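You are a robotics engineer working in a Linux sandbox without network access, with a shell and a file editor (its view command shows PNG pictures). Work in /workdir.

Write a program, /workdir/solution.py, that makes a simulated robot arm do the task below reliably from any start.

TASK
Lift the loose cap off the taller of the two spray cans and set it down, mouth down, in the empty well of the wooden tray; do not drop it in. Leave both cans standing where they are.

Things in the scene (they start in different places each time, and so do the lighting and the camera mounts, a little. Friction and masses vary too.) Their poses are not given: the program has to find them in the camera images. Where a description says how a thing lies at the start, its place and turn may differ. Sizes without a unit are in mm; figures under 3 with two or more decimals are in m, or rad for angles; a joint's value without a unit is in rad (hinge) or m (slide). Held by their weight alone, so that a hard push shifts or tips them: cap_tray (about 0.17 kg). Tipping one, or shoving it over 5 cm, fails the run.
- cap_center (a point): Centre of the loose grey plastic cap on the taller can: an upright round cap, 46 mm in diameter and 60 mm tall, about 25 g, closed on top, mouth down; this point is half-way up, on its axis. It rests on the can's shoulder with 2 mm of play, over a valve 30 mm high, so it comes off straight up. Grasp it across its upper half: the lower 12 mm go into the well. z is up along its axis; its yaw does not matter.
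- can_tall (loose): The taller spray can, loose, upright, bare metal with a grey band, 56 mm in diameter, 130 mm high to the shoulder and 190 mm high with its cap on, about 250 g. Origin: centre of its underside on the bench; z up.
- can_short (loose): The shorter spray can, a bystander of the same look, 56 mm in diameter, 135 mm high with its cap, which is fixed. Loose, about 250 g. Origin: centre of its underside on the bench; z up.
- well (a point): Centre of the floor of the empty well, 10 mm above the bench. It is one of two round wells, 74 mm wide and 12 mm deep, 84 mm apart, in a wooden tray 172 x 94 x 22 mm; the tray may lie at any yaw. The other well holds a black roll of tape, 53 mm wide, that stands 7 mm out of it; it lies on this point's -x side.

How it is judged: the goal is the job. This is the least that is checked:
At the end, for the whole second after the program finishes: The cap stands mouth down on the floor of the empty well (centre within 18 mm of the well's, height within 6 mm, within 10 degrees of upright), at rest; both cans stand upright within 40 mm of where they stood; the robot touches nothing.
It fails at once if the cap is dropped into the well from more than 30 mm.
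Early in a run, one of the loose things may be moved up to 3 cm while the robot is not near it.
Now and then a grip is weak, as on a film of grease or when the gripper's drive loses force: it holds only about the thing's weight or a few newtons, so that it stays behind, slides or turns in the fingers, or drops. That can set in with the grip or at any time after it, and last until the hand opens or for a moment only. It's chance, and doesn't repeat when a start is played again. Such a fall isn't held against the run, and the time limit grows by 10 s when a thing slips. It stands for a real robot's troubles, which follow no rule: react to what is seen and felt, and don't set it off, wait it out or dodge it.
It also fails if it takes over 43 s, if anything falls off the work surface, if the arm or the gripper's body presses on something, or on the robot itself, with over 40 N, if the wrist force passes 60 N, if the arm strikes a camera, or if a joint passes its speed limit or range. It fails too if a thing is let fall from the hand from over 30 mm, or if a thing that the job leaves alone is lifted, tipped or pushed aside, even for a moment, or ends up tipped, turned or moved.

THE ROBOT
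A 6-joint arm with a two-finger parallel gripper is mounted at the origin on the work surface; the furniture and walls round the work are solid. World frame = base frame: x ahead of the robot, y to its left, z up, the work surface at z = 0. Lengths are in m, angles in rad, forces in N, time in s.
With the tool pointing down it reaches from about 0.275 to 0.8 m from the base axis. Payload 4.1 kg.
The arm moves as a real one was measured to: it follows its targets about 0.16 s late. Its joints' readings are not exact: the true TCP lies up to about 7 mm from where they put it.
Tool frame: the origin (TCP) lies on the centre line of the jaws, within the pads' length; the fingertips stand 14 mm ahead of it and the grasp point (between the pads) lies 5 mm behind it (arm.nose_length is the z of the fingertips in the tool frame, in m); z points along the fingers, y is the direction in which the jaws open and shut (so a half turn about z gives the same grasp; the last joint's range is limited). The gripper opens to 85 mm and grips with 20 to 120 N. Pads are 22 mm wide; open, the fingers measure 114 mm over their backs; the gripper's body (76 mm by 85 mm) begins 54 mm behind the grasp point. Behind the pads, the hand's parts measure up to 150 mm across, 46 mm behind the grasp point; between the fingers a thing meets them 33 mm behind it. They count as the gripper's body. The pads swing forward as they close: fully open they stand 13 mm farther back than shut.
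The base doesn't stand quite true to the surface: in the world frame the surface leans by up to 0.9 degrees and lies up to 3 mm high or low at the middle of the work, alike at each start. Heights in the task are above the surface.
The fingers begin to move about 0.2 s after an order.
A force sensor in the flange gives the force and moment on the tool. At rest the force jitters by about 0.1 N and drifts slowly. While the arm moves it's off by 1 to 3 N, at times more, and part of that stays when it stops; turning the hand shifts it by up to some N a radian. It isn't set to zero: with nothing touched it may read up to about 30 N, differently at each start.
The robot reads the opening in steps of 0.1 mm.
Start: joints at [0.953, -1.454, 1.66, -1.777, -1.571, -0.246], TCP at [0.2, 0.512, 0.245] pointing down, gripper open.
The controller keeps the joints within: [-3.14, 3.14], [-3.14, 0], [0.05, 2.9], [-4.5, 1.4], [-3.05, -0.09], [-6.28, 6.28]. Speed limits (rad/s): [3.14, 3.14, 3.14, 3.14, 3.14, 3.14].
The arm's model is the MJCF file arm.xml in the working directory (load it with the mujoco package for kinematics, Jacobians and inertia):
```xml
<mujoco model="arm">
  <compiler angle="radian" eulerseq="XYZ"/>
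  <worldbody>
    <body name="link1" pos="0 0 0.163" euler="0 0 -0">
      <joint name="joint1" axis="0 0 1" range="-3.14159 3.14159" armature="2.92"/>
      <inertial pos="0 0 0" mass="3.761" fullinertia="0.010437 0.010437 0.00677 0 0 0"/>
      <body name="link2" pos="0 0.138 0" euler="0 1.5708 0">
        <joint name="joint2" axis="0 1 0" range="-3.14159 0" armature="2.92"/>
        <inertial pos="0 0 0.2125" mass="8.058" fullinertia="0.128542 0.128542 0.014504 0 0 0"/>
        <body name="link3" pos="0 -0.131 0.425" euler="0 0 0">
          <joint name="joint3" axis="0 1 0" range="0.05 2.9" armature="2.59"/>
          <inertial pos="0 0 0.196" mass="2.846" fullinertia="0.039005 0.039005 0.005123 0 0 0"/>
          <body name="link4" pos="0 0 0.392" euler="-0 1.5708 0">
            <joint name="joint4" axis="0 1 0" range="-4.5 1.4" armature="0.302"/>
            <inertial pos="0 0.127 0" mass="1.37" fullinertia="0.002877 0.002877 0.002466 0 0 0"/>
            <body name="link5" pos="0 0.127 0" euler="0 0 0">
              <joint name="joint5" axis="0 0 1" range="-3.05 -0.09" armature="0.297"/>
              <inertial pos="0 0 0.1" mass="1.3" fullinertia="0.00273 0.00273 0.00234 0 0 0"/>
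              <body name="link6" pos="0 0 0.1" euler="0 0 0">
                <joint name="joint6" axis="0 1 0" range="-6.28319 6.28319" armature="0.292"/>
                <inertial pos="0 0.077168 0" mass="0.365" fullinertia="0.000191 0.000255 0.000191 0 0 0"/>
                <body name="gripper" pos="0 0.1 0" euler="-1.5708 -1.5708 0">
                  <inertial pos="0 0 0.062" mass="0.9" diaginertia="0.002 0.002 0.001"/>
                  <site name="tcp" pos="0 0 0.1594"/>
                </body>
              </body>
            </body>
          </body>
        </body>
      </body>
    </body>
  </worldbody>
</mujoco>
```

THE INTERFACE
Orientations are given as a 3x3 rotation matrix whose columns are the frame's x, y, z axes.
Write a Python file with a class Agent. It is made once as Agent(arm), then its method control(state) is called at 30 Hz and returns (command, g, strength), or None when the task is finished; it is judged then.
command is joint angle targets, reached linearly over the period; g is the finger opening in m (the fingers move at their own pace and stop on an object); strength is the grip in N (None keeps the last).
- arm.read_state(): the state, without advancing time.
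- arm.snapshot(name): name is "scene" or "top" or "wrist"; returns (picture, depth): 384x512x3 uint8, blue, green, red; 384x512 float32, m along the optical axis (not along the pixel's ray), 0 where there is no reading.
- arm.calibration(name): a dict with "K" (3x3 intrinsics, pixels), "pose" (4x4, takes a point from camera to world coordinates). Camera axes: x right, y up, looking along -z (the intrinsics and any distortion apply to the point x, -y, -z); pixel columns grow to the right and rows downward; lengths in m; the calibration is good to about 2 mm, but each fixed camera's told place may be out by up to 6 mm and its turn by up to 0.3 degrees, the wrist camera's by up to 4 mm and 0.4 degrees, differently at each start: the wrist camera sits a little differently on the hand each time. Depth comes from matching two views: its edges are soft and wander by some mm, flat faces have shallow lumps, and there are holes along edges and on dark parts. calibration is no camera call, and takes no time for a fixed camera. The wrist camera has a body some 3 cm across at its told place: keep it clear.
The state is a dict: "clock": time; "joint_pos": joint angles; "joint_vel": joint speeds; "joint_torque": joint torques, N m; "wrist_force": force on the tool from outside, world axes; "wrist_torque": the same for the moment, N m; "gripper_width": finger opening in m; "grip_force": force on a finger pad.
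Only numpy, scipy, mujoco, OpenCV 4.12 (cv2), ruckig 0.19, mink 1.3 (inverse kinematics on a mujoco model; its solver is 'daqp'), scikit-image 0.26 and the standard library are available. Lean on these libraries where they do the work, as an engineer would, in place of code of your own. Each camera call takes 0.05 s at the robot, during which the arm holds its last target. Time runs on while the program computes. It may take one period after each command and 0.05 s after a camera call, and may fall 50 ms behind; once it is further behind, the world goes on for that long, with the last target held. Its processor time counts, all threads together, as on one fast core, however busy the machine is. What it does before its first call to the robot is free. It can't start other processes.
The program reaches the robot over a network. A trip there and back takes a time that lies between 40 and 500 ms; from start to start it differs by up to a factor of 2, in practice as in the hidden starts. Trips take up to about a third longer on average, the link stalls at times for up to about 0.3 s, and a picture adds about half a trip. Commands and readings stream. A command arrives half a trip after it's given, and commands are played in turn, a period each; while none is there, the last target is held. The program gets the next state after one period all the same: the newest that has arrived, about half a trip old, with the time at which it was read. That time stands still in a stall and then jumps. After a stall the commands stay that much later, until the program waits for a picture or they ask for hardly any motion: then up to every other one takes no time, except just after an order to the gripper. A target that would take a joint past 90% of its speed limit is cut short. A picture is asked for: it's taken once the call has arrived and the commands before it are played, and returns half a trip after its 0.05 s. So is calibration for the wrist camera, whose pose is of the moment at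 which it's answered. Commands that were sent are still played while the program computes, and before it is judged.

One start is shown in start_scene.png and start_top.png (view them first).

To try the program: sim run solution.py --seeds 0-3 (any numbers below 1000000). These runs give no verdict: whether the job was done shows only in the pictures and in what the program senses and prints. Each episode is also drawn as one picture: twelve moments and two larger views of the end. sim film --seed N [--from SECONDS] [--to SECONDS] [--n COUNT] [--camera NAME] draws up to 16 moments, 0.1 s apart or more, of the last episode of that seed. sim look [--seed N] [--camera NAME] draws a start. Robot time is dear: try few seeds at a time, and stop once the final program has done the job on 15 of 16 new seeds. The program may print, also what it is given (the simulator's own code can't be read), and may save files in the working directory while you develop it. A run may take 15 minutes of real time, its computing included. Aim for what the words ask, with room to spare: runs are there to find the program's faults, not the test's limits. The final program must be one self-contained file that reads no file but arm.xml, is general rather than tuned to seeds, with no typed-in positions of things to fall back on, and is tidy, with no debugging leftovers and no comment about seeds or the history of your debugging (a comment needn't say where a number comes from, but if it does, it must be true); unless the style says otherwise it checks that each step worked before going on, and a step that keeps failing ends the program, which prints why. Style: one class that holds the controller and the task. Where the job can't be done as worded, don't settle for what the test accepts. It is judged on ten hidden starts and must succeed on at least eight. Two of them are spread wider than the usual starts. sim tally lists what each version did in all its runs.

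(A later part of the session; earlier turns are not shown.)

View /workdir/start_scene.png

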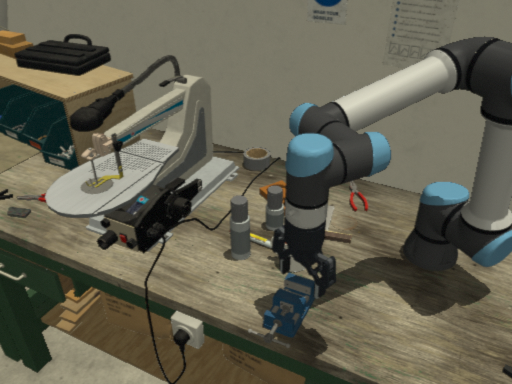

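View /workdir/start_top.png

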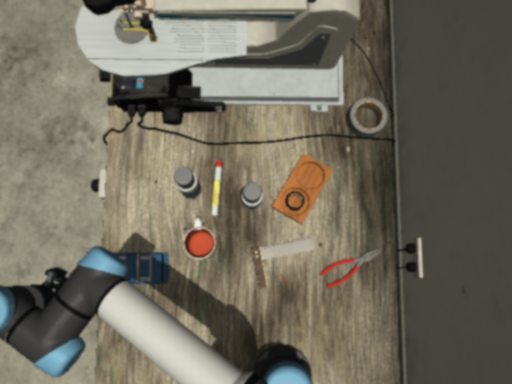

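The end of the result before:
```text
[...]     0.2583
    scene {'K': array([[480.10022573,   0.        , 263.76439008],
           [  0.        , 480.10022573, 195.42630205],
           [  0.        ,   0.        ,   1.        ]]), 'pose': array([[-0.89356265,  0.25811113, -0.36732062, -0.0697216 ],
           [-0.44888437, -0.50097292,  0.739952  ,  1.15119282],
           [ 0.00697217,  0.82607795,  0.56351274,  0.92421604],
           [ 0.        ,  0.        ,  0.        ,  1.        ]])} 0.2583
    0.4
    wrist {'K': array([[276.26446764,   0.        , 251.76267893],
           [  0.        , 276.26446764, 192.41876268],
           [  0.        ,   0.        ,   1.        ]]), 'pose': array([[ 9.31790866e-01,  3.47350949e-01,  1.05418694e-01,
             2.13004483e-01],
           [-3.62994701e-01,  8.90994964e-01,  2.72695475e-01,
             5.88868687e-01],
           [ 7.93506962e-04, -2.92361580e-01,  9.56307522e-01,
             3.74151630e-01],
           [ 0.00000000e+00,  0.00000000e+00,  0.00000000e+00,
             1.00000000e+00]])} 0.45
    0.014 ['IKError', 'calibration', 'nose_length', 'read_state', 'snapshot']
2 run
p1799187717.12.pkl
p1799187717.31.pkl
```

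```bash
cd /workdir; cat > v.py <<'E'
import pickle,glob,numpy as np,cv2,mujoco
np.set_printoptions(precision=4,suppress=True)
def cloud(d,c):
    K=c['K'];v,u=np.mgrid[:384,:512]
    p=np.stack([(u-K[0,2])/K[0,0]*d,-(v-K[1,2])/K[1,1]*d,-d],-1)
    return p@c['pose'][:3,:3].T+c['pose'][:3,3]
def col(z,d,a,b):
    i=cv2.applyColorMap(np.clip((z-a)/(b-a)*255,0,255).astype(np.uint8),cv2.COLORMAP_TURBO); i[d==0]=0; return i
if __name__=='__main__':
  o=pickle.load(open(sorted(glob.glob('d/p*'))[0],'rb'));R=[]
  for n in ('top','scene','wrist'):
    (im,d),c=o[n];P=cloud(d,c)
    R.append(np.hstack([im,col(P[...,2],d,-.02,.22),col(P[...,2],d,-.02,.04)]))
  cv2.imwrite('m.png',np.vstack(R))
  m=mujoco.MjModel.from_xml_path('arm.xml');D=mujoco.MjData(m);D.qpos[:]=o['st']['joint_pos'];mujoco.mj_kinematics(m,D)
  T=np.eye(4);T[:3,:3]=D.site_xmat[0].reshape(3,3);T[:3,3]=D.site_xpos[0];print(T);print(np.linalg.inv(T)@c['pose'])
E
python3 v.py
```

View /workdir/m.png

```text
[[ 0.3633  0.9317  0.      0.1998]
 [ 0.9317 -0.3633 -0.      0.5124]
 [-0.      0.     -1.      0.2453]
 [ 0.      0.      0.      1.    ]]
[[ 0.0003  0.9563  0.2924  0.076 ]
 [ 1.     -0.0001 -0.0008 -0.0155]
 [-0.0008  0.2924 -0.9563 -0.1288]
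 [ 0.      0.      0.      1.    ]]
```

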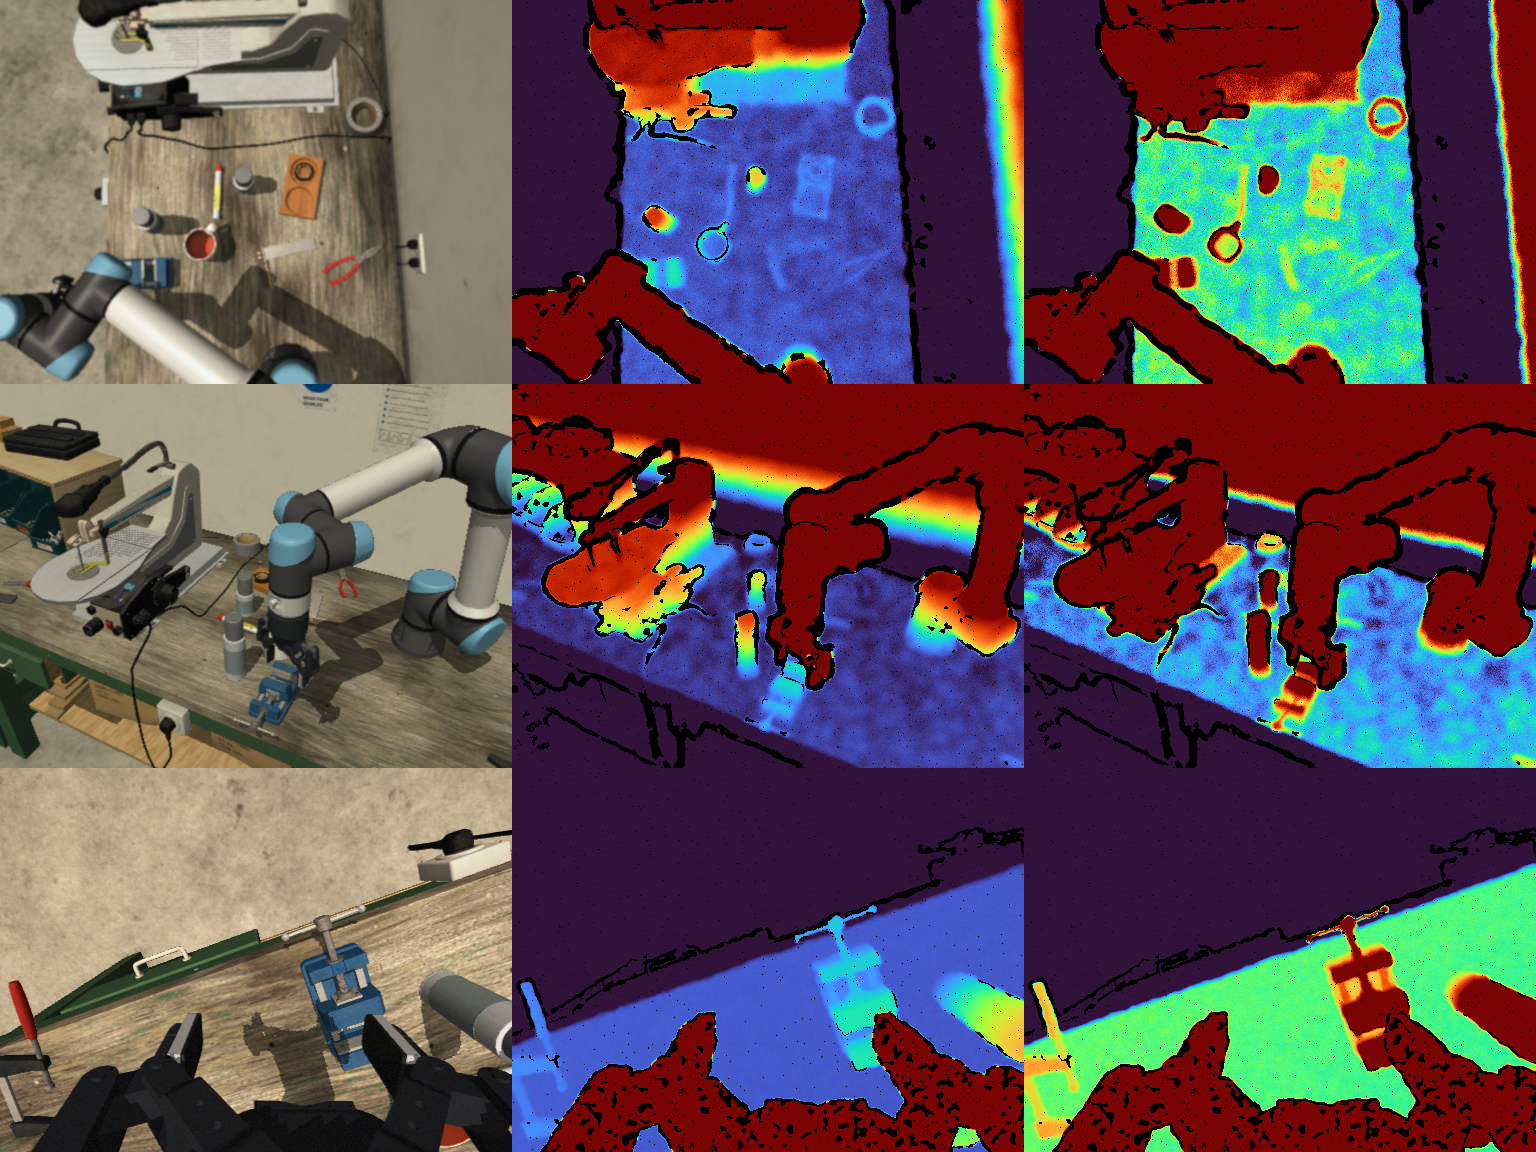

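```bash
cd /workdir; cat > v2.py <<'E'
from v import *
m=mujoco.MjModel.from_xml_path('arm.xml');D=mujoco.MjData(m)
R=[]
for f in sorted(glob.glob('d/p*')):
  o=pickle.load(open(f,'rb'))
  D.qpos[:]=o['st']['joint_pos'];mujoco.mj_kinematics(m,D)
  T=np.eye(4);T[:3,:3]=D.site_xmat[0].reshape(3,3);T[:3,3]=D.site_xpos[0]
  (im,d),c=o['wrist'];c=dict(c,pose=np.linalg.inv(T)@c['pose']);P=cloud(d,c)
  k=(d>0)&(P[...,2]<.03);p=P[k];cl=im[k]
  row=[]
  for a,b in((1,2),(1,0),(0,2)):
    I=np.full((500,600,3),255,np.uint8)
    s=p[:,2]>(-.06 if (a,b)==(1,2) else -.03)
    for q,cc in zip(p[s],cl[s]): cv2.circle(I,(int(300+q[a]*4500),int(250-q[b]*4500)),1,tuple(int(x) for x in cc),-1)
    for t in range(-6,7): cv2.line(I,(300+45*t,0),(300+45*t,500),(0,0,255) if t==0 else (220,220,0));cv2.line(I,(0,250+45*t),(600,250+45*t),(0,0,255) if t==0 else (220,220,0))
    row.append(I)
  R.append(np.hstack(row))
  (im,d),c=o['top'];P=cloud(d,c)
  for u,v in((500,200),(480,100),(390,200),(300,100),(200,105),(250,50),(300,185),(145,218),(200,243),(150,270),(115,200)):print((u,v),P[v,u])
cv2.imwrite('m.png',np.vstack(R))
E
python3 v2.py
```

View /workdir/m.png

```text
(500, 200) [ 0.4357 -0.5617  0.0975]
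(480, 100) [ 0.7266 -0.5613  0.0446]
(390, 200) [0.2538 0.0789 1.439 ]
(300, 100) [ 0.7503 -0.0607  0.0261]
(200, 105) [0.2538 0.0789 1.439 ]
(250, 50) [0.8357 0.0773 0.1789]
(300, 185) [ 0.5055 -0.0502  0.0209]
(145, 218) [0.4052 0.3447 0.195 ]
(200, 243) [0.3535 0.2316 0.0118]
(150, 270) [0.2538 0.0789 1.439 ]
(115, 200) [0.4816 0.4696 0.0069]
(500, 200) [ 0.4265 -0.5568  0.0932]
(480, 100) [ 0.7107 -0.5526  0.0384]
(390, 200) [ 0.4816 -0.3839 -0.3043]
(300, 100) [ 0.7306 -0.0617  0.0079]
(200, 105) [0.6773 0.2065 0.1448]
(250, 50) [0.8263 0.0769 0.1331]
(300, 185) [0.2672 0.0866 1.4101]
(145, 218) [ 0.4071  0.373  -0.0019]
(200, 243) [0.3343 0.2195 0.0305]
(150, 270) [0.2658 0.3495 0.0436]
(115, 200) [0.4579 0.4549 0.0029]
```

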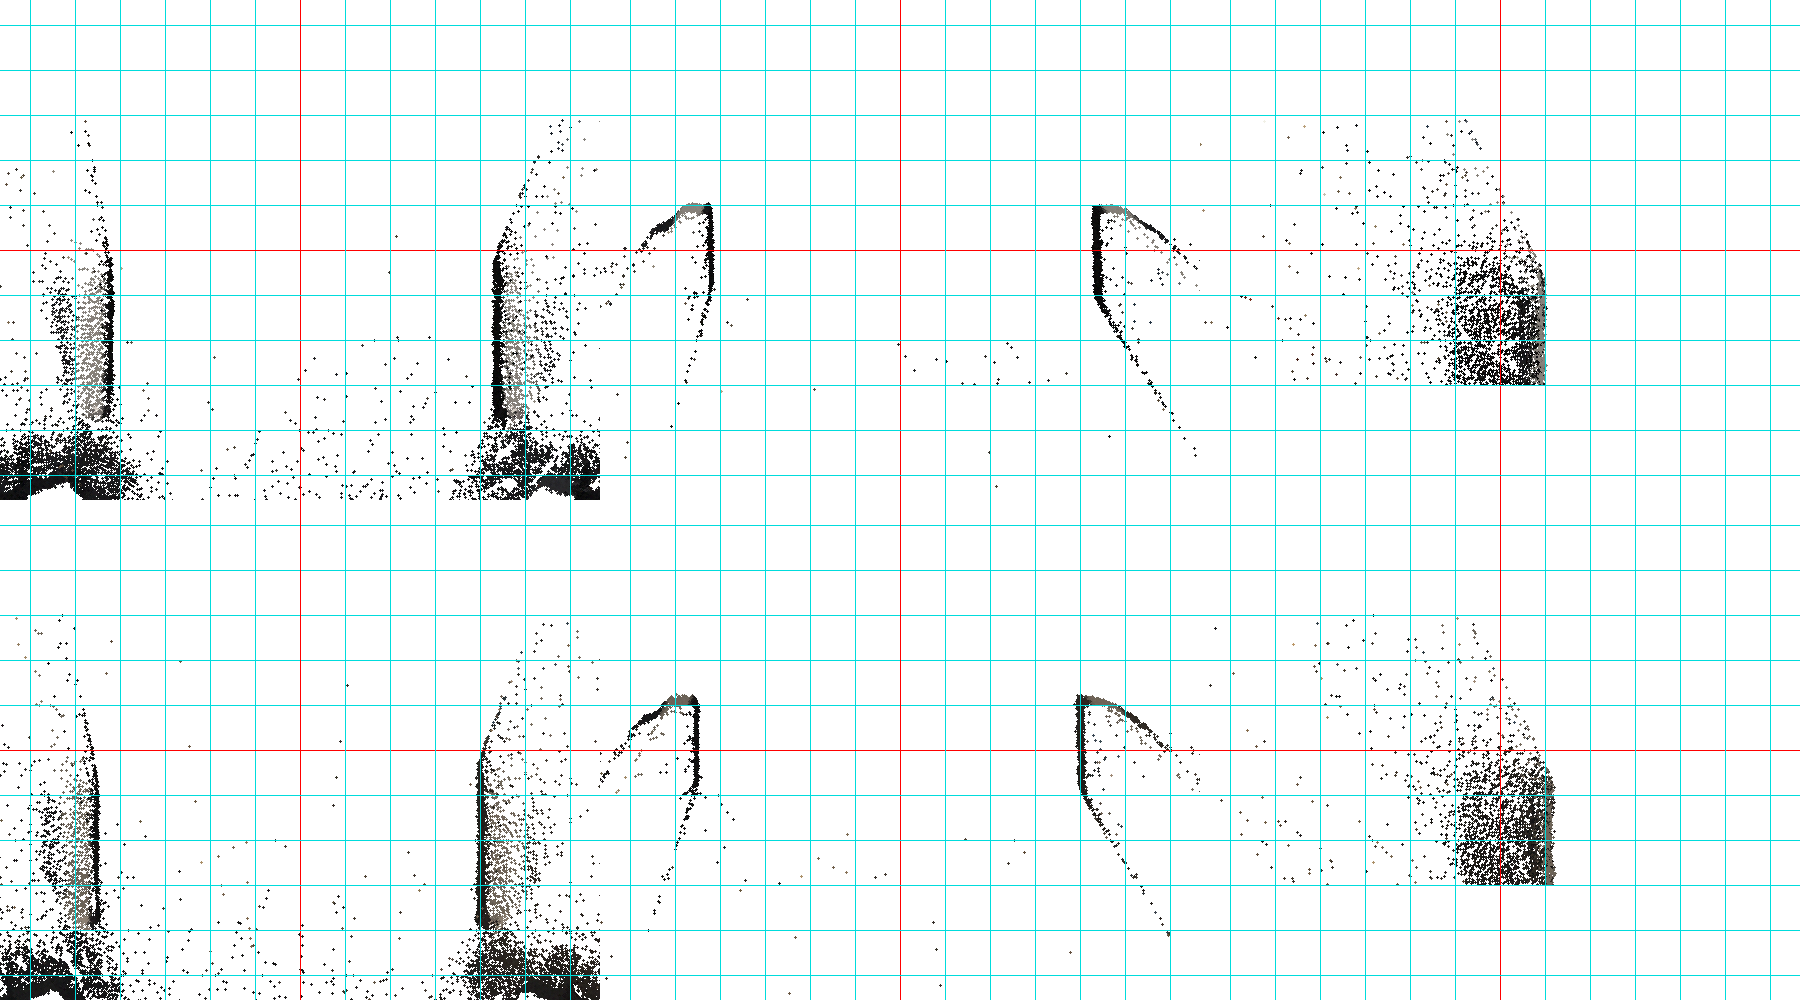

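```bash
cd /workdir; cat > solution.py <<'E'
"""Take the loose cap off the taller spray can and stand it in the tray's empty well."""
import cv2
import mink
import mujoco
import numpy as np
import ruckig
from scipy import ndimage
from scipy.optimize import least_squares
from scipy.spatial.transform import Rotation

DT = 1 / 30
UP = np.array([0.0, 0.0, 1.0])
CAP_RADIUS, CAP_HALF = 0.023, 0.030
TALL_CAN = 0.190
TRAY_SIZE, TRAY_TOP = (0.172, 0.094), 0.022
WELL_RADIUS, WELL_FLOOR, WELL_OFFSET = 0.037, 0.010, 0.042
OPEN, GRIP = 0.085, 30.0


class Failure(Exception):
    pass


def pose(rotation, position):
    out = np.eye(4)
    out[:3, :3], out[:3, 3] = rotation, position
    return out


def shifted(frame, offset):
    return pose(frame[:3, :3], frame[:3, 3] + offset)


def to_world(frame, points):
    return points @ frame[:3, :3].T + frame[:3, 3]


def to_local(frame, points):
    return (points - frame[:3, 3]) @ frame[:3, :3]


def downward(yaw):
    return Rotation.from_euler("xz", [np.pi, yaw]).as_matrix()


def bearing(p):
    return np.arctan2(p[1], p[0])


class Agent:
    def __init__(self, arm):
        self.arm = arm
        self.model = mujoco.MjModel.from_xml_path("arm.xml")
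        self.config = mink.Configuration(self.model)
        self.ik_task = mink.FrameTask("tcp", "site", 1.0, 0.3)
        self.ik_limits = [mink.ConfigurationLimit(self.model)]
        self.state = arm.read_state()
        self.q = np.array(self.state["joint_pos"])
        self.target = self.fk(self.q)
        self.opening = OPEN
        self.steps = self.task()

    def control(self, state):
        self.state = state
        try:
            next(self.steps)
        except StopIteration:
            return None
        except Failure as why:
            print(f"Giving up: {why}")
            return None
        return self.q.copy(), self.opening, GRIP

    def fk(self, q):
        self.config.update(q)
        return self.config.get_transform_frame_to_world("tcp", "site").as_matrix()

    def ik(self, goal, q):
        self.config.update(q)
        self.ik_task.set_target(mink.SE3.from_matrix(goal))
        for _ in range(30):
            if np.linalg.norm(self.ik_task.compute_error(self.config)) < 5e-5:
                return self.config.q
            step = mink.solve_ik(self.config, [self.ik_task], 1.0, "daqp", damping=1e-5, limits=self.ik_limits)
            self.config.integrate_inplace(step, min(1.0, 0.5 / max(np.abs(step).max(), 1e-9)))
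        return None

    def line(self, goal, speed=0.5, accel=1.5):
        start = self.target
        shift = goal[:3, 3] - start[:3, 3]
        turn = Rotation.from_matrix(goal[:3, :3] @ start[:3, :3].T).as_rotvec()
        length = max(np.linalg.norm(shift), 0.3 * np.linalg.norm(turn), 1e-5)
        request, profile = ruckig.InputParameter(1), ruckig.Trajectory(1)
        request.current_position, request.target_position = [0.0], [length]
        request.max_velocity, request.max_acceleration, request.max_jerk = [speed], [accel], [8 * accel]
        ruckig.Ruckig(1).calculate(request, profile)
        for t in np.arange(DT, profile.duration + DT, DT):
            share = profile.at_time(min(t, profile.duration))[0][0] / length
            self.target = pose(Rotation.from_rotvec(share * turn).as_matrix() @ start[:3, :3], start[:3, 3] + share * shift)
            self.q = self.ik(self.target, self.q)
            yield

    def settle(self):
        for _ in range(45):
            yield
            if np.abs(self.state["joint_pos"] - self.q).max() < 0.001 and np.abs(self.state["joint_vel"]).max() < 0.015:
                return

    def view(self, name):
        picture, depth = self.arm.snapshot(name)
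        self.state = self.arm.read_state()
        camera = self.cameras[name]
        frame = self.fk(self.state["joint_pos"]) @ self.mount if name == "wrist" else camera["pose"]
        K = camera["K"]
        rows, cols = np.indices(depth.shape)
        depth = np.where(depth > 0, depth, np.nan)
        points = np.dstack([(cols - K[0, 2]) / K[0, 0] * depth, (K[1, 2] - rows) / K[1, 1] * depth, -depth])
        return picture, to_world(frame, points)

    def calibrate(self):
        self.cameras = {n: self.arm.calibration(n) for n in ("top", "wrist")}
        tool = self.fk(self.state["joint_pos"])
        self.mount = np.linalg.inv(tool) @ self.cameras["wrist"]["pose"]
        x, y, z = to_local(tool, self.view("wrist")[1].reshape(-1, 3)).T
        pad = (z > -0.030) & (z < -0.010) & (np.abs(np.abs(y) - OPEN / 2) < 0.012)
        faces = [np.median(y[pad & (np.abs(x) < 0.005) & (side * y > 0)]) for side in (-1, 1)]
        middle = np.mean(faces)
        edge = pad & (np.abs(np.abs(y - middle) - OPEN / 2 - 0.004) < 0.002)
        print("cal", faces, np.median(x[edge]))
        self.mount = shifted(self.mount, [0.011 - np.median(x[edge]), -middle, 0])

    def survey(self):
        picture, P = self.view("top")
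        r = np.hypot(P[..., 0], P[..., 1])
        reach = (r > 0.25) & (r < 0.82)
        flat = P[reach & (np.abs(P[..., 2]) < 0.025)][::20]
        A = np.c_[flat[:, :2], np.ones(len(flat))]
        plane = least_squares(lambda c: A @ c - flat[:, 2], np.zeros(3), loss="cauchy", f_scale=0.003).x
        H = P[..., 2] - P[..., :2] @ plane[:2] - plane[2]
        lab, n = ndimage.label(H > 0.10)
        for i in range(1, n + 1):
            k = lab == i
            if 60 < k.sum() < 1500:
                h = np.percentile(H[k], 90)
                top = P[k & (H > h - 0.015)]
                print("blob", k.sum(), h, len(top), top.mean(0), np.ptp(P[k], axis=0))
                if abs(h - TALL_CAN) < 0.02 and len(top) > 100 and np.ptp(P[k], axis=0)[:2].max() < 0.09:
                    can = top.mean(0)
        hsv = cv2.cvtColor(picture, cv2.COLOR_BGR2HSV)
        lab, n = ndimage.label(cv2.inRange(hsv, (7, 150, 60), (18, 255, 255)))
        for i in range(1, n + 1):
            k = (lab == i) & reach & (np.abs(H - 0.02) < 0.02)
            if k.sum() > 800:
                c, size, ang = cv2.minAreaRect(P[k][:, :2].astype(np.float32))
                print("tray", c, size, ang)
                if max(size) < .14: continue
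                ang = np.radians(ang + (90 if size[1] > size[0] else 0))
                ends = [np.array(c) + s * WELL_OFFSET * np.array([np.cos(ang), np.sin(ang)]) for s in (-1, 1)]
                well = max(ends, key=lambda e: np.percentile(hsv[..., 2][np.linalg.norm(P[..., :2] - e, axis=-1) < 0.028], 20))
        return can, np.r_[well, 0.01]

    def disc(self, P, guess, rad):
        p = P[(np.linalg.norm(P[..., :2] - guess[:2], axis=-1) < rad) & (np.abs(P[..., 2] - guess[2]) < 0.02)]
        z = np.percentile(p[:, 2], 70)
        p = p[np.abs(p[:, 2] - z) < 0.002]
        c, r = cv2.minEnclosingCircle((p[:, :2]*1000).astype(np.float32))
        print("disc", c, r, z)
        return np.r_[np.array(c)/1000, z]

    def task(self):
        self.calibrate()
        top, well = self.survey()
        R = downward(bearing(top))
        yield from self.line(pose(R, top + 0.09 * UP))
        yield from self.settle()
        top = self.disc(self.view("wrist")[1], top, 0.07)
        yield from self.line(pose(R, top + 0.025 * UP))
        yield from self.settle()
        top = self.disc(self.view("wrist")[1], top, 0.032)
        yield from self.line(pose(R, top - 0.022 * UP), 0.15)
        yield from self.settle()
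        self.view("wrist")
        self.opening = 0.0
        for _ in range(35):
            yield
        self.view("wrist")
        yield from self.line(shifted(self.target, 0.06 * UP), 0.15)
        yield from self.settle()
        self.view("wrist")
        R = downward(bearing(well))
        yield from self.line(pose(R, np.r_[well[:2], self.target[2, 3]] - 0.06 * R[:, 0]))
        yield from self.settle()
        P = self.view("wrist")[1]
        well[2] = np.nanmedian(P[np.linalg.norm(P[..., :2] - well[:2], axis=-1) < 0.02][:, 2])
        print(well)
        yield from self.line(pose(R, well + 0.045 * UP), 0.25)
        yield from self.settle()
        self.view("wrist")
        f0 = self.state["wrist_force"][2]
        for _ in self.line(shifted(self.target, -0.012 * UP), 0.008):
            yield
            if self.state["wrist_force"][2] - f0 > 4:
                break
        for _ in range(15):
            yield
        self.opening = 0.07
        for _ in range(25):
            yield
        yield from self.line(shifted(self.target, 0.1 * UP), 0.25)
        yield from self.settle()
        self.view("wrist")
E
cat > rec.py <<'E'

import pickle as _pk, time as _tm
np.set_printoptions(precision=4, suppress=True, linewidth=200)
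_Base = Agent
class Agent(_Base):
    def __init__(s, arm):
        s._v, s._log = [], []
        s._name = f'd/r{_tm.time()%100000:.2f}.pkl'
        print(s._name)
        super().__init__(arm)
    def view(s, name):
        out = super().view(name)
        s._v.append(dict(name=name, pic=out[0], P=out[1], st=s.state, tool=s.fk(s.state['joint_pos']), mount=s.mount, cams=s.cameras))
        return out
    def control(s, st):
        r = super().control(st)
        s._log.append((st, s.q.copy(), s.opening))
        if r is None:
            print('end', st['clock'])
            _pk.dump((s._v, s._log), open(s._name, 'wb'))
        return r
E
cat solution.py rec.py > dev.py; sim run dev.py --seeds 0-2
```

```text
seed 0: ran (14.59 s)
  peaks (forces smoothed over 0.04 s; joint_speed as a share of its limit): {'wrist_N': 33.6, 'joint_speed': 0.41}
  printed:
    d/r87835.29.pkl
    cal [np.float64(-0.041180123351336514), np.float64(0.04488443573912344)] 0.009765652426034416
    blob 235 0.13328964278059707 166 [0.5573 0.1158 0.1278] [0.052  0.0389 0.0366]
    blob 355 0.19157380752239672 167 [0.4431 0.31   0.189 ] [0.0498 0.0563 0.0964]
    blob 123 0.33787415503291757 56 [0.2577 0.4896 0.3371] [0.0252 0.033  0.0962]
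    blob 476 0.21375810471995266 231 [0.0496 0.0044 0.2125] [0.0364 0.0997 0.119 ]
    tray (0.46613189578056335, -0.1546507328748703) (0.09386930614709854, 0.1777215152978897) 41.12592315673828
    disc (445.537353515625, 311.2081604003906) 22.02391815185547 0.19415618089783412
    disc (445.7286682128906, 310.2415466308594) 22.499732971191406 0.19449421508687925
    [ 0.4385 -0.123   0.0096]
    end 13.1167
seed 1: ran (15.56 s)
  peaks (forces smoothed over 0.04 s; joint_speed as a share of its limit): {'wrist_N': 32.84, 'joint_speed': 0.39}
  printed:
    d/r87835.05.pkl
    cal [np.float64(-0.04537088720358914), np.float64(0.04016429778815953)] 0.010886646441076349
    blob 264 0.13562903695947254 188 [0.5245 0.308  0.1283] [0.0476 0.0462 0.0384]
    blob 420 0.18896395682589112 228 [ 0.472  -0.0151  0.1792] [0.0594 0.0518 0.0959]
    blob 968 0.22341720404176393 633 [0.0277 0.0056 0.2173] [0.0435 0.1127 0.1648]
    tray (0.49038535356521606, -0.1688706874847412) (0.17447835206985474, 0.10230568051338196) 48.25653839111328
    disc (475.43927001953125, -24.71195411682129) 21.466291427612305 0.19271421711927192
    disc (475.8318176269531, -24.13860511779785) 22.119054794311523 0.1925580619818306
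    [ 0.4624 -0.2002  0.0116]
    end 14.0
seed 2: ran (14.67 s, 0.08 s of it while the program computed)
  peaks (forces smoothed over 0.04 s; joint_speed as a share of its limit): {'wrist_N': 44.25, 'joint_speed': 0.39}
  printed:
    d/r87835.06.pkl
    cal [np.float64(-0.042204460539156045), np.float64(0.04383476019167194)] 0.009087768440880547
    blob 228 0.1354518834272762 161 [0.5146 0.1039 0.1303] [0.0521 0.0366 0.0388]
    blob 332 0.19021860298703647 159 [0.4104 0.3553 0.1885] [0.0505 0.0511 0.0957]
    tray (0.5051745772361755, -0.055830225348472595) (0.09365708380937576, 0.17203330993652344) 78.23072814941406
    disc (410.213623046875, 351.4623718261719) 21.54132652282715 0.19347434360103122
    disc (409.8345031738281, 351.54559326171875) 22.259654998779297 0.19366129816900532
    [ 0.4641 -0.0473  0.0091]
    end 13.075
seed 0 drawn, picture: /workdir/pics/film_5_0.png
seed 1 drawn, picture: /workdir/pics/film_5_1.png
seed 2 drawn, picture: /workdir/pics/film_5_2.png
3 run
```

```bash
cd /workdir; cat > v3.py <<'E'
from v import *
import sys
V,L=pickle.load(open(sys.argv[1],'rb'))
m=mujoco.MjModel.from_xml_path('arm.xml');D=mujoco.MjData(m)
def fk(q): D.qpos[:]=q;mujoco.mj_kinematics(m,D);return D.site_xpos[0].copy()
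if len(sys.argv)>2:
  for s,q,g in L[::int(sys.argv[4])]:
    if float(sys.argv[2])<s['clock']<float(sys.argv[3]): print(f"{s['clock']:.2f} zc {fk(q)[2]:.4f} z {fk(s['joint_pos'])[2]:.4f} g {g:.3f} w {s['gripper_width']:.4f} gf {s['grip_force']:.1f}",np.round(s['wrist_force']-L[0][0]['wrist_force'],1))
I=[np.hstack([v['pic'],col(np.nan_to_num(v['P'][...,2])%.06,np.isfinite(v['P'][...,2]),0,.06)]) for v in V[2:]][-10:]
if len(I)%2:I.append(I[0]*0)
cv2.imwrite('m.png',np.vstack([np.hstack(I[i:i+2]) for i in range(0,len(I),2)]))
E
python3 v3.py d/r87835.06.pkl 3.3 12 2
```

View /workdir/m.png

View /workdir/pics/film_5_2.png

```text
3.36 zc 0.1717 z 0.1875 g 0.085 w 0.0850 gf 0.0 [-0.1 -0.8  0.2]
3.42 zc 0.1717 z 0.1809 g 0.085 w 0.0850 gf 0.0 [ 0.  -1.  -0.9]
3.49 zc 0.1717 z 0.1755 g 0.085 w 0.0850 gf 0.0 [-0.8 -1.5 -0.2]
3.56 zc 0.1717 z 0.1733 g 0.085 w 0.0850 gf 0.0 [-0.1 -1.2 -0. ]
3.62 zc 0.1717 z 0.1723 g 0.085 w 0.0850 gf 0.0 [ 0.1 -1.7  0.6]
3.69 zc 0.1717 z 0.1719 g 0.085 w 0.0850 gf 0.0 [-0.1 -1.2  0.8]
3.90 zc 0.1717 z 0.1717 g 0.000 w 0.0850 gf 0.0 [-0.3 -1.3  0.9]
3.97 zc 0.1717 z 0.1717 g 0.000 w 0.0850 gf 0.0 [-0.6 -1.4  1. ]
4.03 zc 0.1717 z 0.1717 g 0.000 w 0.0850 gf 0.0 [-0.4 -1.1  0.9]
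4.10 zc 0.1717 z 0.1717 g 0.000 w 0.0850 gf 0.0 [-0.2 -1.4  0.8]
4.17 zc 0.1717 z 0.1717 g 0.000 w 0.0805 gf 0.0 [-0.2 -1.3  1. ]
4.24 zc 0.1717 z 0.1717 g 0.000 w 0.0717 gf 0.0 [-0.3 -1.3  0.8]
4.31 zc 0.1717 z 0.1717 g 0.000 w 0.0622 gf 0.0 [-0.3 -1.3  0.9]
4.38 zc 0.1717 z 0.1717 g 0.000 w 0.0524 gf 0.0 [-0.3 -1.1  1. ]
4.44 zc 0.1717 z 0.1719 g 0.000 w 0.0452 gf 30.6 [-1.2 -1.4  2.1]
4.50 zc 0.1717 z 0.1719 g 0.000 w 0.0452 gf 30.7 [-0.2 -0.5  3.6]
4.57 zc 0.1717 z 0.1719 g 0.000 w 0.0452 gf 30.7 [-0.3 -0.8  3.5]
4.63 zc 0.1717 z 0.1719 g 0.000 w 0.0452 gf 30.7 [-0.2 -0.7  3.3]
4.71 zc 0.1717 z 0.1719 g 0.000 w 0.0452 gf 30.7 [-0.4 -0.7  3.6]
4.78 zc 0.1717 z 0.1719 g 0.000 w 0.0452 gf 30.7 [ 0.3 -0.8  3.5]
4.83 zc 0.1717 z 0.1719 g 0.000 w 0.0452 gf 30.7 [ 0.1 -0.7  3.7]
4.90 zc 0.1717 z 0.1719 g 0.000 w 0.0452 gf 30.7 [-0.4 -0.6  3.4]
4.97 zc 0.1717 z 0.1719 g 0.000 w 0.0452 gf 30.7 [-0.4 -0.8  3.5]
5.04 zc 0.1717 z 0.1719 g 0.000 w 0.0452 gf 30.7 [-0.4 -0.7  3.3]
5.26 zc 0.1737 z 0.1719 g 0.000 w 0.0452 gf 30.7 [-0.1 -0.6  3.5]
5.33 zc 0.1803 z 0.1719 g 0.000 w 0.0452 gf 30.7 [-0.  -0.8  3.5]
5.38 zc 0.1899 z 0.1720 g 0.000 w 0.0452 gf 30.7 [-0.5 -0.8 -0.1]
5.46 zc 0.1999 z 0.1737 g 0.000 w 0.0452 gf 30.7 [-0.5 -0.9 -1.2]
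5.53 zc 0.2099 z 0.1784 g 0.000 w 0.0452 gf 30.7 [-1.8 -0.5 -1.6]
5.59 zc 0.2198 z 0.1857 g 0.000 w 0.0452 gf 30.7 [-1.2  0.2 -1.2]
5.65 zc 0.2279 z 0.1934 g 0.000 w 0.0452 gf 30.7 [-0.5 -0.3 -1.3]
5.72 zc 0.2313 z 0.2039 g 0.000 w 0.0452 gf 30.7 [ 0.4 -1.3  0.2]
5.79 zc 0.2316 z 0.2130 g 0.000 w 0.0452 gf 30.7 [-0.4 -0.1 -0.7]
5.86 zc 0.2316 z 0.2211 g 0.000 w 0.0452 gf 30.7 [-0.7 -2.   0.3]
5.92 zc 0.2316 z 0.2261 g 0.000 w 0.0452 gf 30.7 [-1.1 -0.8  0.4]
5.99 zc 0.2316 z 0.2295 g 0.000 w 0.0452 gf 30.7 [-0.6 -0.6 -0. ]
6.06 zc 0.2316 z 0.2307 g 0.000 w 0.0452 gf 30.7 [-0.5 -0.9 -0.2]
6.12 zc 0.2316 z 0.2312 g 0.000 w 0.0452 gf 30.7 [-0.1 -0.4 -0.6]
6.33 zc 0.2317 z 0.2316 g 0.000 w 0.0452 gf 30.7 [ 0.2 -0.8 -0.8]
6.41 zc 0.2317 z 0.2316 g 0.000 w 0.0452 gf 30.7 [-0.  -0.9 -1. ]
6.47 zc 0.2316 z 0.2316 g 0.000 w 0.0452 gf 30.7 [-0.1 -0.6 -0.8]
6.53 zc 0.2317 z 0.2316 g 0.000 w 0.0452 gf 30.7 [ 0.6 -0.5 -0.5]
6.60 zc 0.2317 z 0.2315 g 0.000 w 0.0452 gf 30.7 [-1.1 -0.2 -0.9]
6.67 zc 0.2317 z 0.2316 g 0.000 w 0.0452 gf 30.7 [-1.1  0.3 -1.5]
6.74 zc 0.2317 z 0.2316 g 0.000 w 0.0452 gf 30.7 [ 1.4  1.4 -0.6]
6.81 zc 0.2317 z 0.2317 g 0.000 w 0.0452 gf 30.7 [1.9 1.9 1.4]
6.87 zc 0.2317 z 0.2319 g 0.000 w 0.0452 gf 30.7 [0.4 1.  1.2]
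6.94 zc 0.2317 z 0.2321 g 0.000 w 0.0452 gf 30.7 [0.4 0.6 0.7]
7.00 zc 0.2317 z 0.2322 g 0.000 w 0.0452 gf 30.7 [ 0.7 -1.2 -0.3]
7.07 zc 0.2317 z 0.2322 g 0.000 w 0.0452 gf 30.7 [-1.4 -0.2 -0.6]
7.14 zc 0.2317 z 0.2322 g 0.000 w 0.0452 gf 30.7 [ 2.3 -0.5  0.8]
7.21 zc 0.2317 z 0.2321 g 0.000 w 0.0452 gf 30.7 [-0.1 -0.5  0.4]
7.27 zc 0.2317 z 0.2320 g 0.000 w 0.0452 gf 30.7 [-1.1 -2.5  1.9]
7.34 zc 0.2317 z 0.2319 g 0.000 w 0.0452 gf 30.7 [-3.3 -1.  -0.6]
7.41 zc 0.2317 z 0.2318 g 0.000 w 0.0452 gf 30.7 [-1.4 -3.8 -0.5]
7.47 zc 0.2317 z 0.2318 g 0.000 w 0.0452 gf 30.7 [-1.2 -3.6  0.2]
7.53 zc 0.2317 z 0.2317 g 0.000 w 0.0452 gf 30.7 [-0.8 -3.5 -0.1]
7.60 zc 0.2317 z 0.2316 g 0.000 w 0.0452 gf 30.7 [-1.  -3.   0.3]
7.67 zc 0.2317 z 0.2316 g 0.000 w 0.0452 gf 30.7 [-0.9 -1.9 -0.8]
7.74 zc 0.2317 z 0.2316 g 0.000 w 0.0452 gf 30.7 [-1.4 -1.6 -0.8]
7.80 zc 0.2317 z 0.2316 g 0.000 w 0.0452 gf 30.7 [-1.9 -0.8 -0.7]
7.87 zc 0.2317 z 0.2316 g 0.000 w 0.0452 gf 30.7 [-2.  -0.7 -0.6]
8.10 zc 0.2311 z 0.2316 g 0.000 w 0.0452 gf 30.7 [-1.4 -1.2 -0.1]
8.17 zc 0.2272 z 0.2316 g 0.000 w 0.0452 gf 30.7 [-1.4 -1.1 -0.5]
8.22 zc 0.2174 z 0.2316 g 0.000 w 0.0452 gf 30.7 [-1.7 -1.2 -0.5]
8.30 zc 0.2030 z 0.2310 g 0.000 w 0.0452 gf 30.7 [-1.9 -0.4  0.2]
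8.36 zc 0.1873 z 0.2286 g 0.000 w 0.0452 gf 30.7 [-2.7 -1.   0.6]
8.43 zc 0.1715 z 0.2225 g 0.000 w 0.0452 gf 30.7 [-0.6 -1.9  1.2]
8.50 zc 0.1557 z 0.2107 g 0.000 w 0.0452 gf 30.7 [-1.5 -2.3  0.1]
8.56 zc 0.1399 z 0.1989 g 0.000 w 0.0452 gf 30.7 [-1.7 -1.2 -0.8]
8.63 zc 0.1241 z 0.1824 g 0.000 w 0.0452 gf 30.7 [-0.9 -2.1 -0.5]
8.70 zc 0.1083 z 0.1670 g 0.000 w 0.0452 gf 30.7 [-1.4 -1.3 -0.7]
8.77 zc 0.0925 z 0.1514 g 0.000 w 0.0452 gf 30.7 [-1.9 -1.4 -1. ]
8.83 zc 0.0770 z 0.1357 g 0.000 w 0.0452 gf 30.7 [-2.3 -1.9  0.6]
8.89 zc 0.0640 z 0.1219 g 0.000 w 0.0452 gf 30.7 [-1.6 -1.3 -0.2]
8.97 zc 0.0565 z 0.1042 g 0.000 w 0.0452 gf 30.7 [-1.9 -1.3 -0.8]
9.03 zc 0.0542 z 0.0906 g 0.000 w 0.0452 gf 30.7 [-2.4 -2.4 -1.2]
9.09 zc 0.0541 z 0.0766 g 0.000 w 0.0452 gf 30.7 [-1.5 -1.8 -1. ]
9.16 zc 0.0541 z 0.0659 g 0.000 w 0.0452 gf 30.7 [-0.9 -2.5 -2.4]
9.22 zc 0.0541 z 0.0595 g 0.000 w 0.0452 gf 30.7 [-0.7 -1.5 -2.8]
9.30 zc 0.0541 z 0.0561 g 0.000 w 0.0452 gf 30.7 [-1.3 -1.5 -1. ]
9.37 zc 0.0541 z 0.0549 g 0.000 w 0.0452 gf 30.7 [-1.7 -0.7 -0.4]
9.43 zc 0.0541 z 0.0545 g 0.000 w 0.0452 gf 30.7 [-1.8 -1.1  0. ]
9.62 zc 0.0538 z 0.0541 g 0.000 w 0.0452 gf 30.7 [-2.  -1.3  0. ]
9.62 zc 0.0532 z 0.0541 g 0.000 w 0.0452 gf 30.7 [-2.  -1.3  0. ]
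9.78 zc 0.0527 z 0.0541 g 0.000 w 0.0452 gf 30.7 [-2.  -1.3  0.2]
9.84 zc 0.0522 z 0.0541 g 0.000 w 0.0452 gf 30.7 [-2.  -1.6  0.3]
9.92 zc 0.0516 z 0.0539 g 0.000 w 0.0452 gf 30.7 [-2.  -1.8 -0. ]
9.97 zc 0.0511 z 0.0536 g 0.000 w 0.0452 gf 30.7 [-1.5 -2.   0.1]
10.05 zc 0.0506 z 0.0531 g 0.000 w 0.0452 gf 30.7 [-1.8 -1.5  0.5]
10.11 zc 0.0500 z 0.0527 g 0.000 w 0.0452 gf 30.7 [-1.7 -1.5 -0.5]
10.18 zc 0.0495 z 0.0522 g 0.000 w 0.0452 gf 30.7 [-1.6 -1.1 -0.3]
10.24 zc 0.0490 z 0.0517 g 0.000 w 0.0452 gf 30.7 [-1.6 -1.8 -0.2]
10.32 zc 0.0484 z 0.0511 g 0.000 w 0.0452 gf 30.7 [-1.3 -1.4 -1. ]
10.38 zc 0.0479 z 0.0505 g 0.000 w 0.0452 gf 30.7 [-1.7 -0.9 -0.2]
10.45 zc 0.0474 z 0.0500 g 0.000 w 0.0452 gf 30.7 [-1.5 -1.4 -0.6]
10.51 zc 0.0468 z 0.0495 g 0.000 w 0.0452 gf 30.7 [-1.6 -1.4 -0.4]
10.57 zc 0.0463 z 0.0490 g 0.000 w 0.0452 gf 30.7 [-1.5 -1.6 -0.7]
10.65 zc 0.0460 z 0.0486 g 0.000 w 0.0452 gf 31.4 [-1.9  0.4  7.4]
10.72 zc 0.0460 z 0.0484 g 0.000 w 0.0452 gf 32.1 [-5.3  1.6 18.2]
10.78 zc 0.0460 z 0.0483 g 0.000 w 0.0452 gf 32.9 [-8.5  2.  27.7]
10.85 zc 0.0460 z 0.0482 g 0.000 w 0.0452 gf 33.7 [-11.1   2.   36.6]
10.91 zc 0.0460 z 0.0481 g 0.000 w 0.0452 gf 34.1 [-12.2   2.2  40.7]
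10.98 zc 0.0460 z 0.0481 g 0.000 w 0.0452 gf 34.1 [-11.3   2.2  41.4]
11.04 zc 0.0460 z 0.0481 g 0.000 w 0.0452 gf 34.2 [-11.5   2.3  42.2]
11.12 zc 0.0460 z 0.0481 g 0.000 w 0.0452 gf 34.2 [-11.8   2.1  42.5]
11.18 zc 0.0460 z 0.0481 g 0.070 w 0.0452 gf 34.2 [-11.7   2.   42.6]
11.24 zc 0.0460 z 0.0481 g 0.070 w 0.0452 gf 34.2 [-11.7   2.   42.8]
11.32 zc 0.0460 z 0.0481 g 0.070 w 0.0452 gf 34.2 [-11.5   2.3  42.9]
11.38 zc 0.0460 z 0.0481 g 0.070 w 0.0452 gf 34.2 [-11.6   2.1  42.6]
11.45 zc 0.0460 z 0.0480 g 0.070 w 0.0466 gf 0.0 [ 0.2 -2.1  2.3]
11.52 zc 0.0460 z 0.0465 g 0.070 w 0.0560 gf 0.0 [-0.9 -1.6 -0.8]
11.58 zc 0.0460 z 0.0461 g 0.070 w 0.0656 gf 0.0 [-0.8 -1.7 -0.9]
11.64 zc 0.0460 z 0.0461 g 0.070 w 0.0699 gf 0.0 [-1.3 -0.9 -0.5]
11.72 zc 0.0460 z 0.0460 g 0.070 w 0.0700 gf 0.0 [-1.  -1.6 -0.3]
11.78 zc 0.0460 z 0.0460 g 0.070 w 0.0700 gf 0.0 [-1.  -1.5 -0.3]
11.84 zc 0.0460 z 0.0460 g 0.070 w 0.0700 gf 0.0 [-1.1 -1.3 -0.5]
11.92 zc 0.0460 z 0.0460 g 0.070 w 0.0700 gf 0.0 [-1.5 -1.3 -0.1]
11.98 zc 0.0461 z 0.0460 g 0.070 w 0.0700 gf 0.0 [-1.1 -1.6 -0.4]
```

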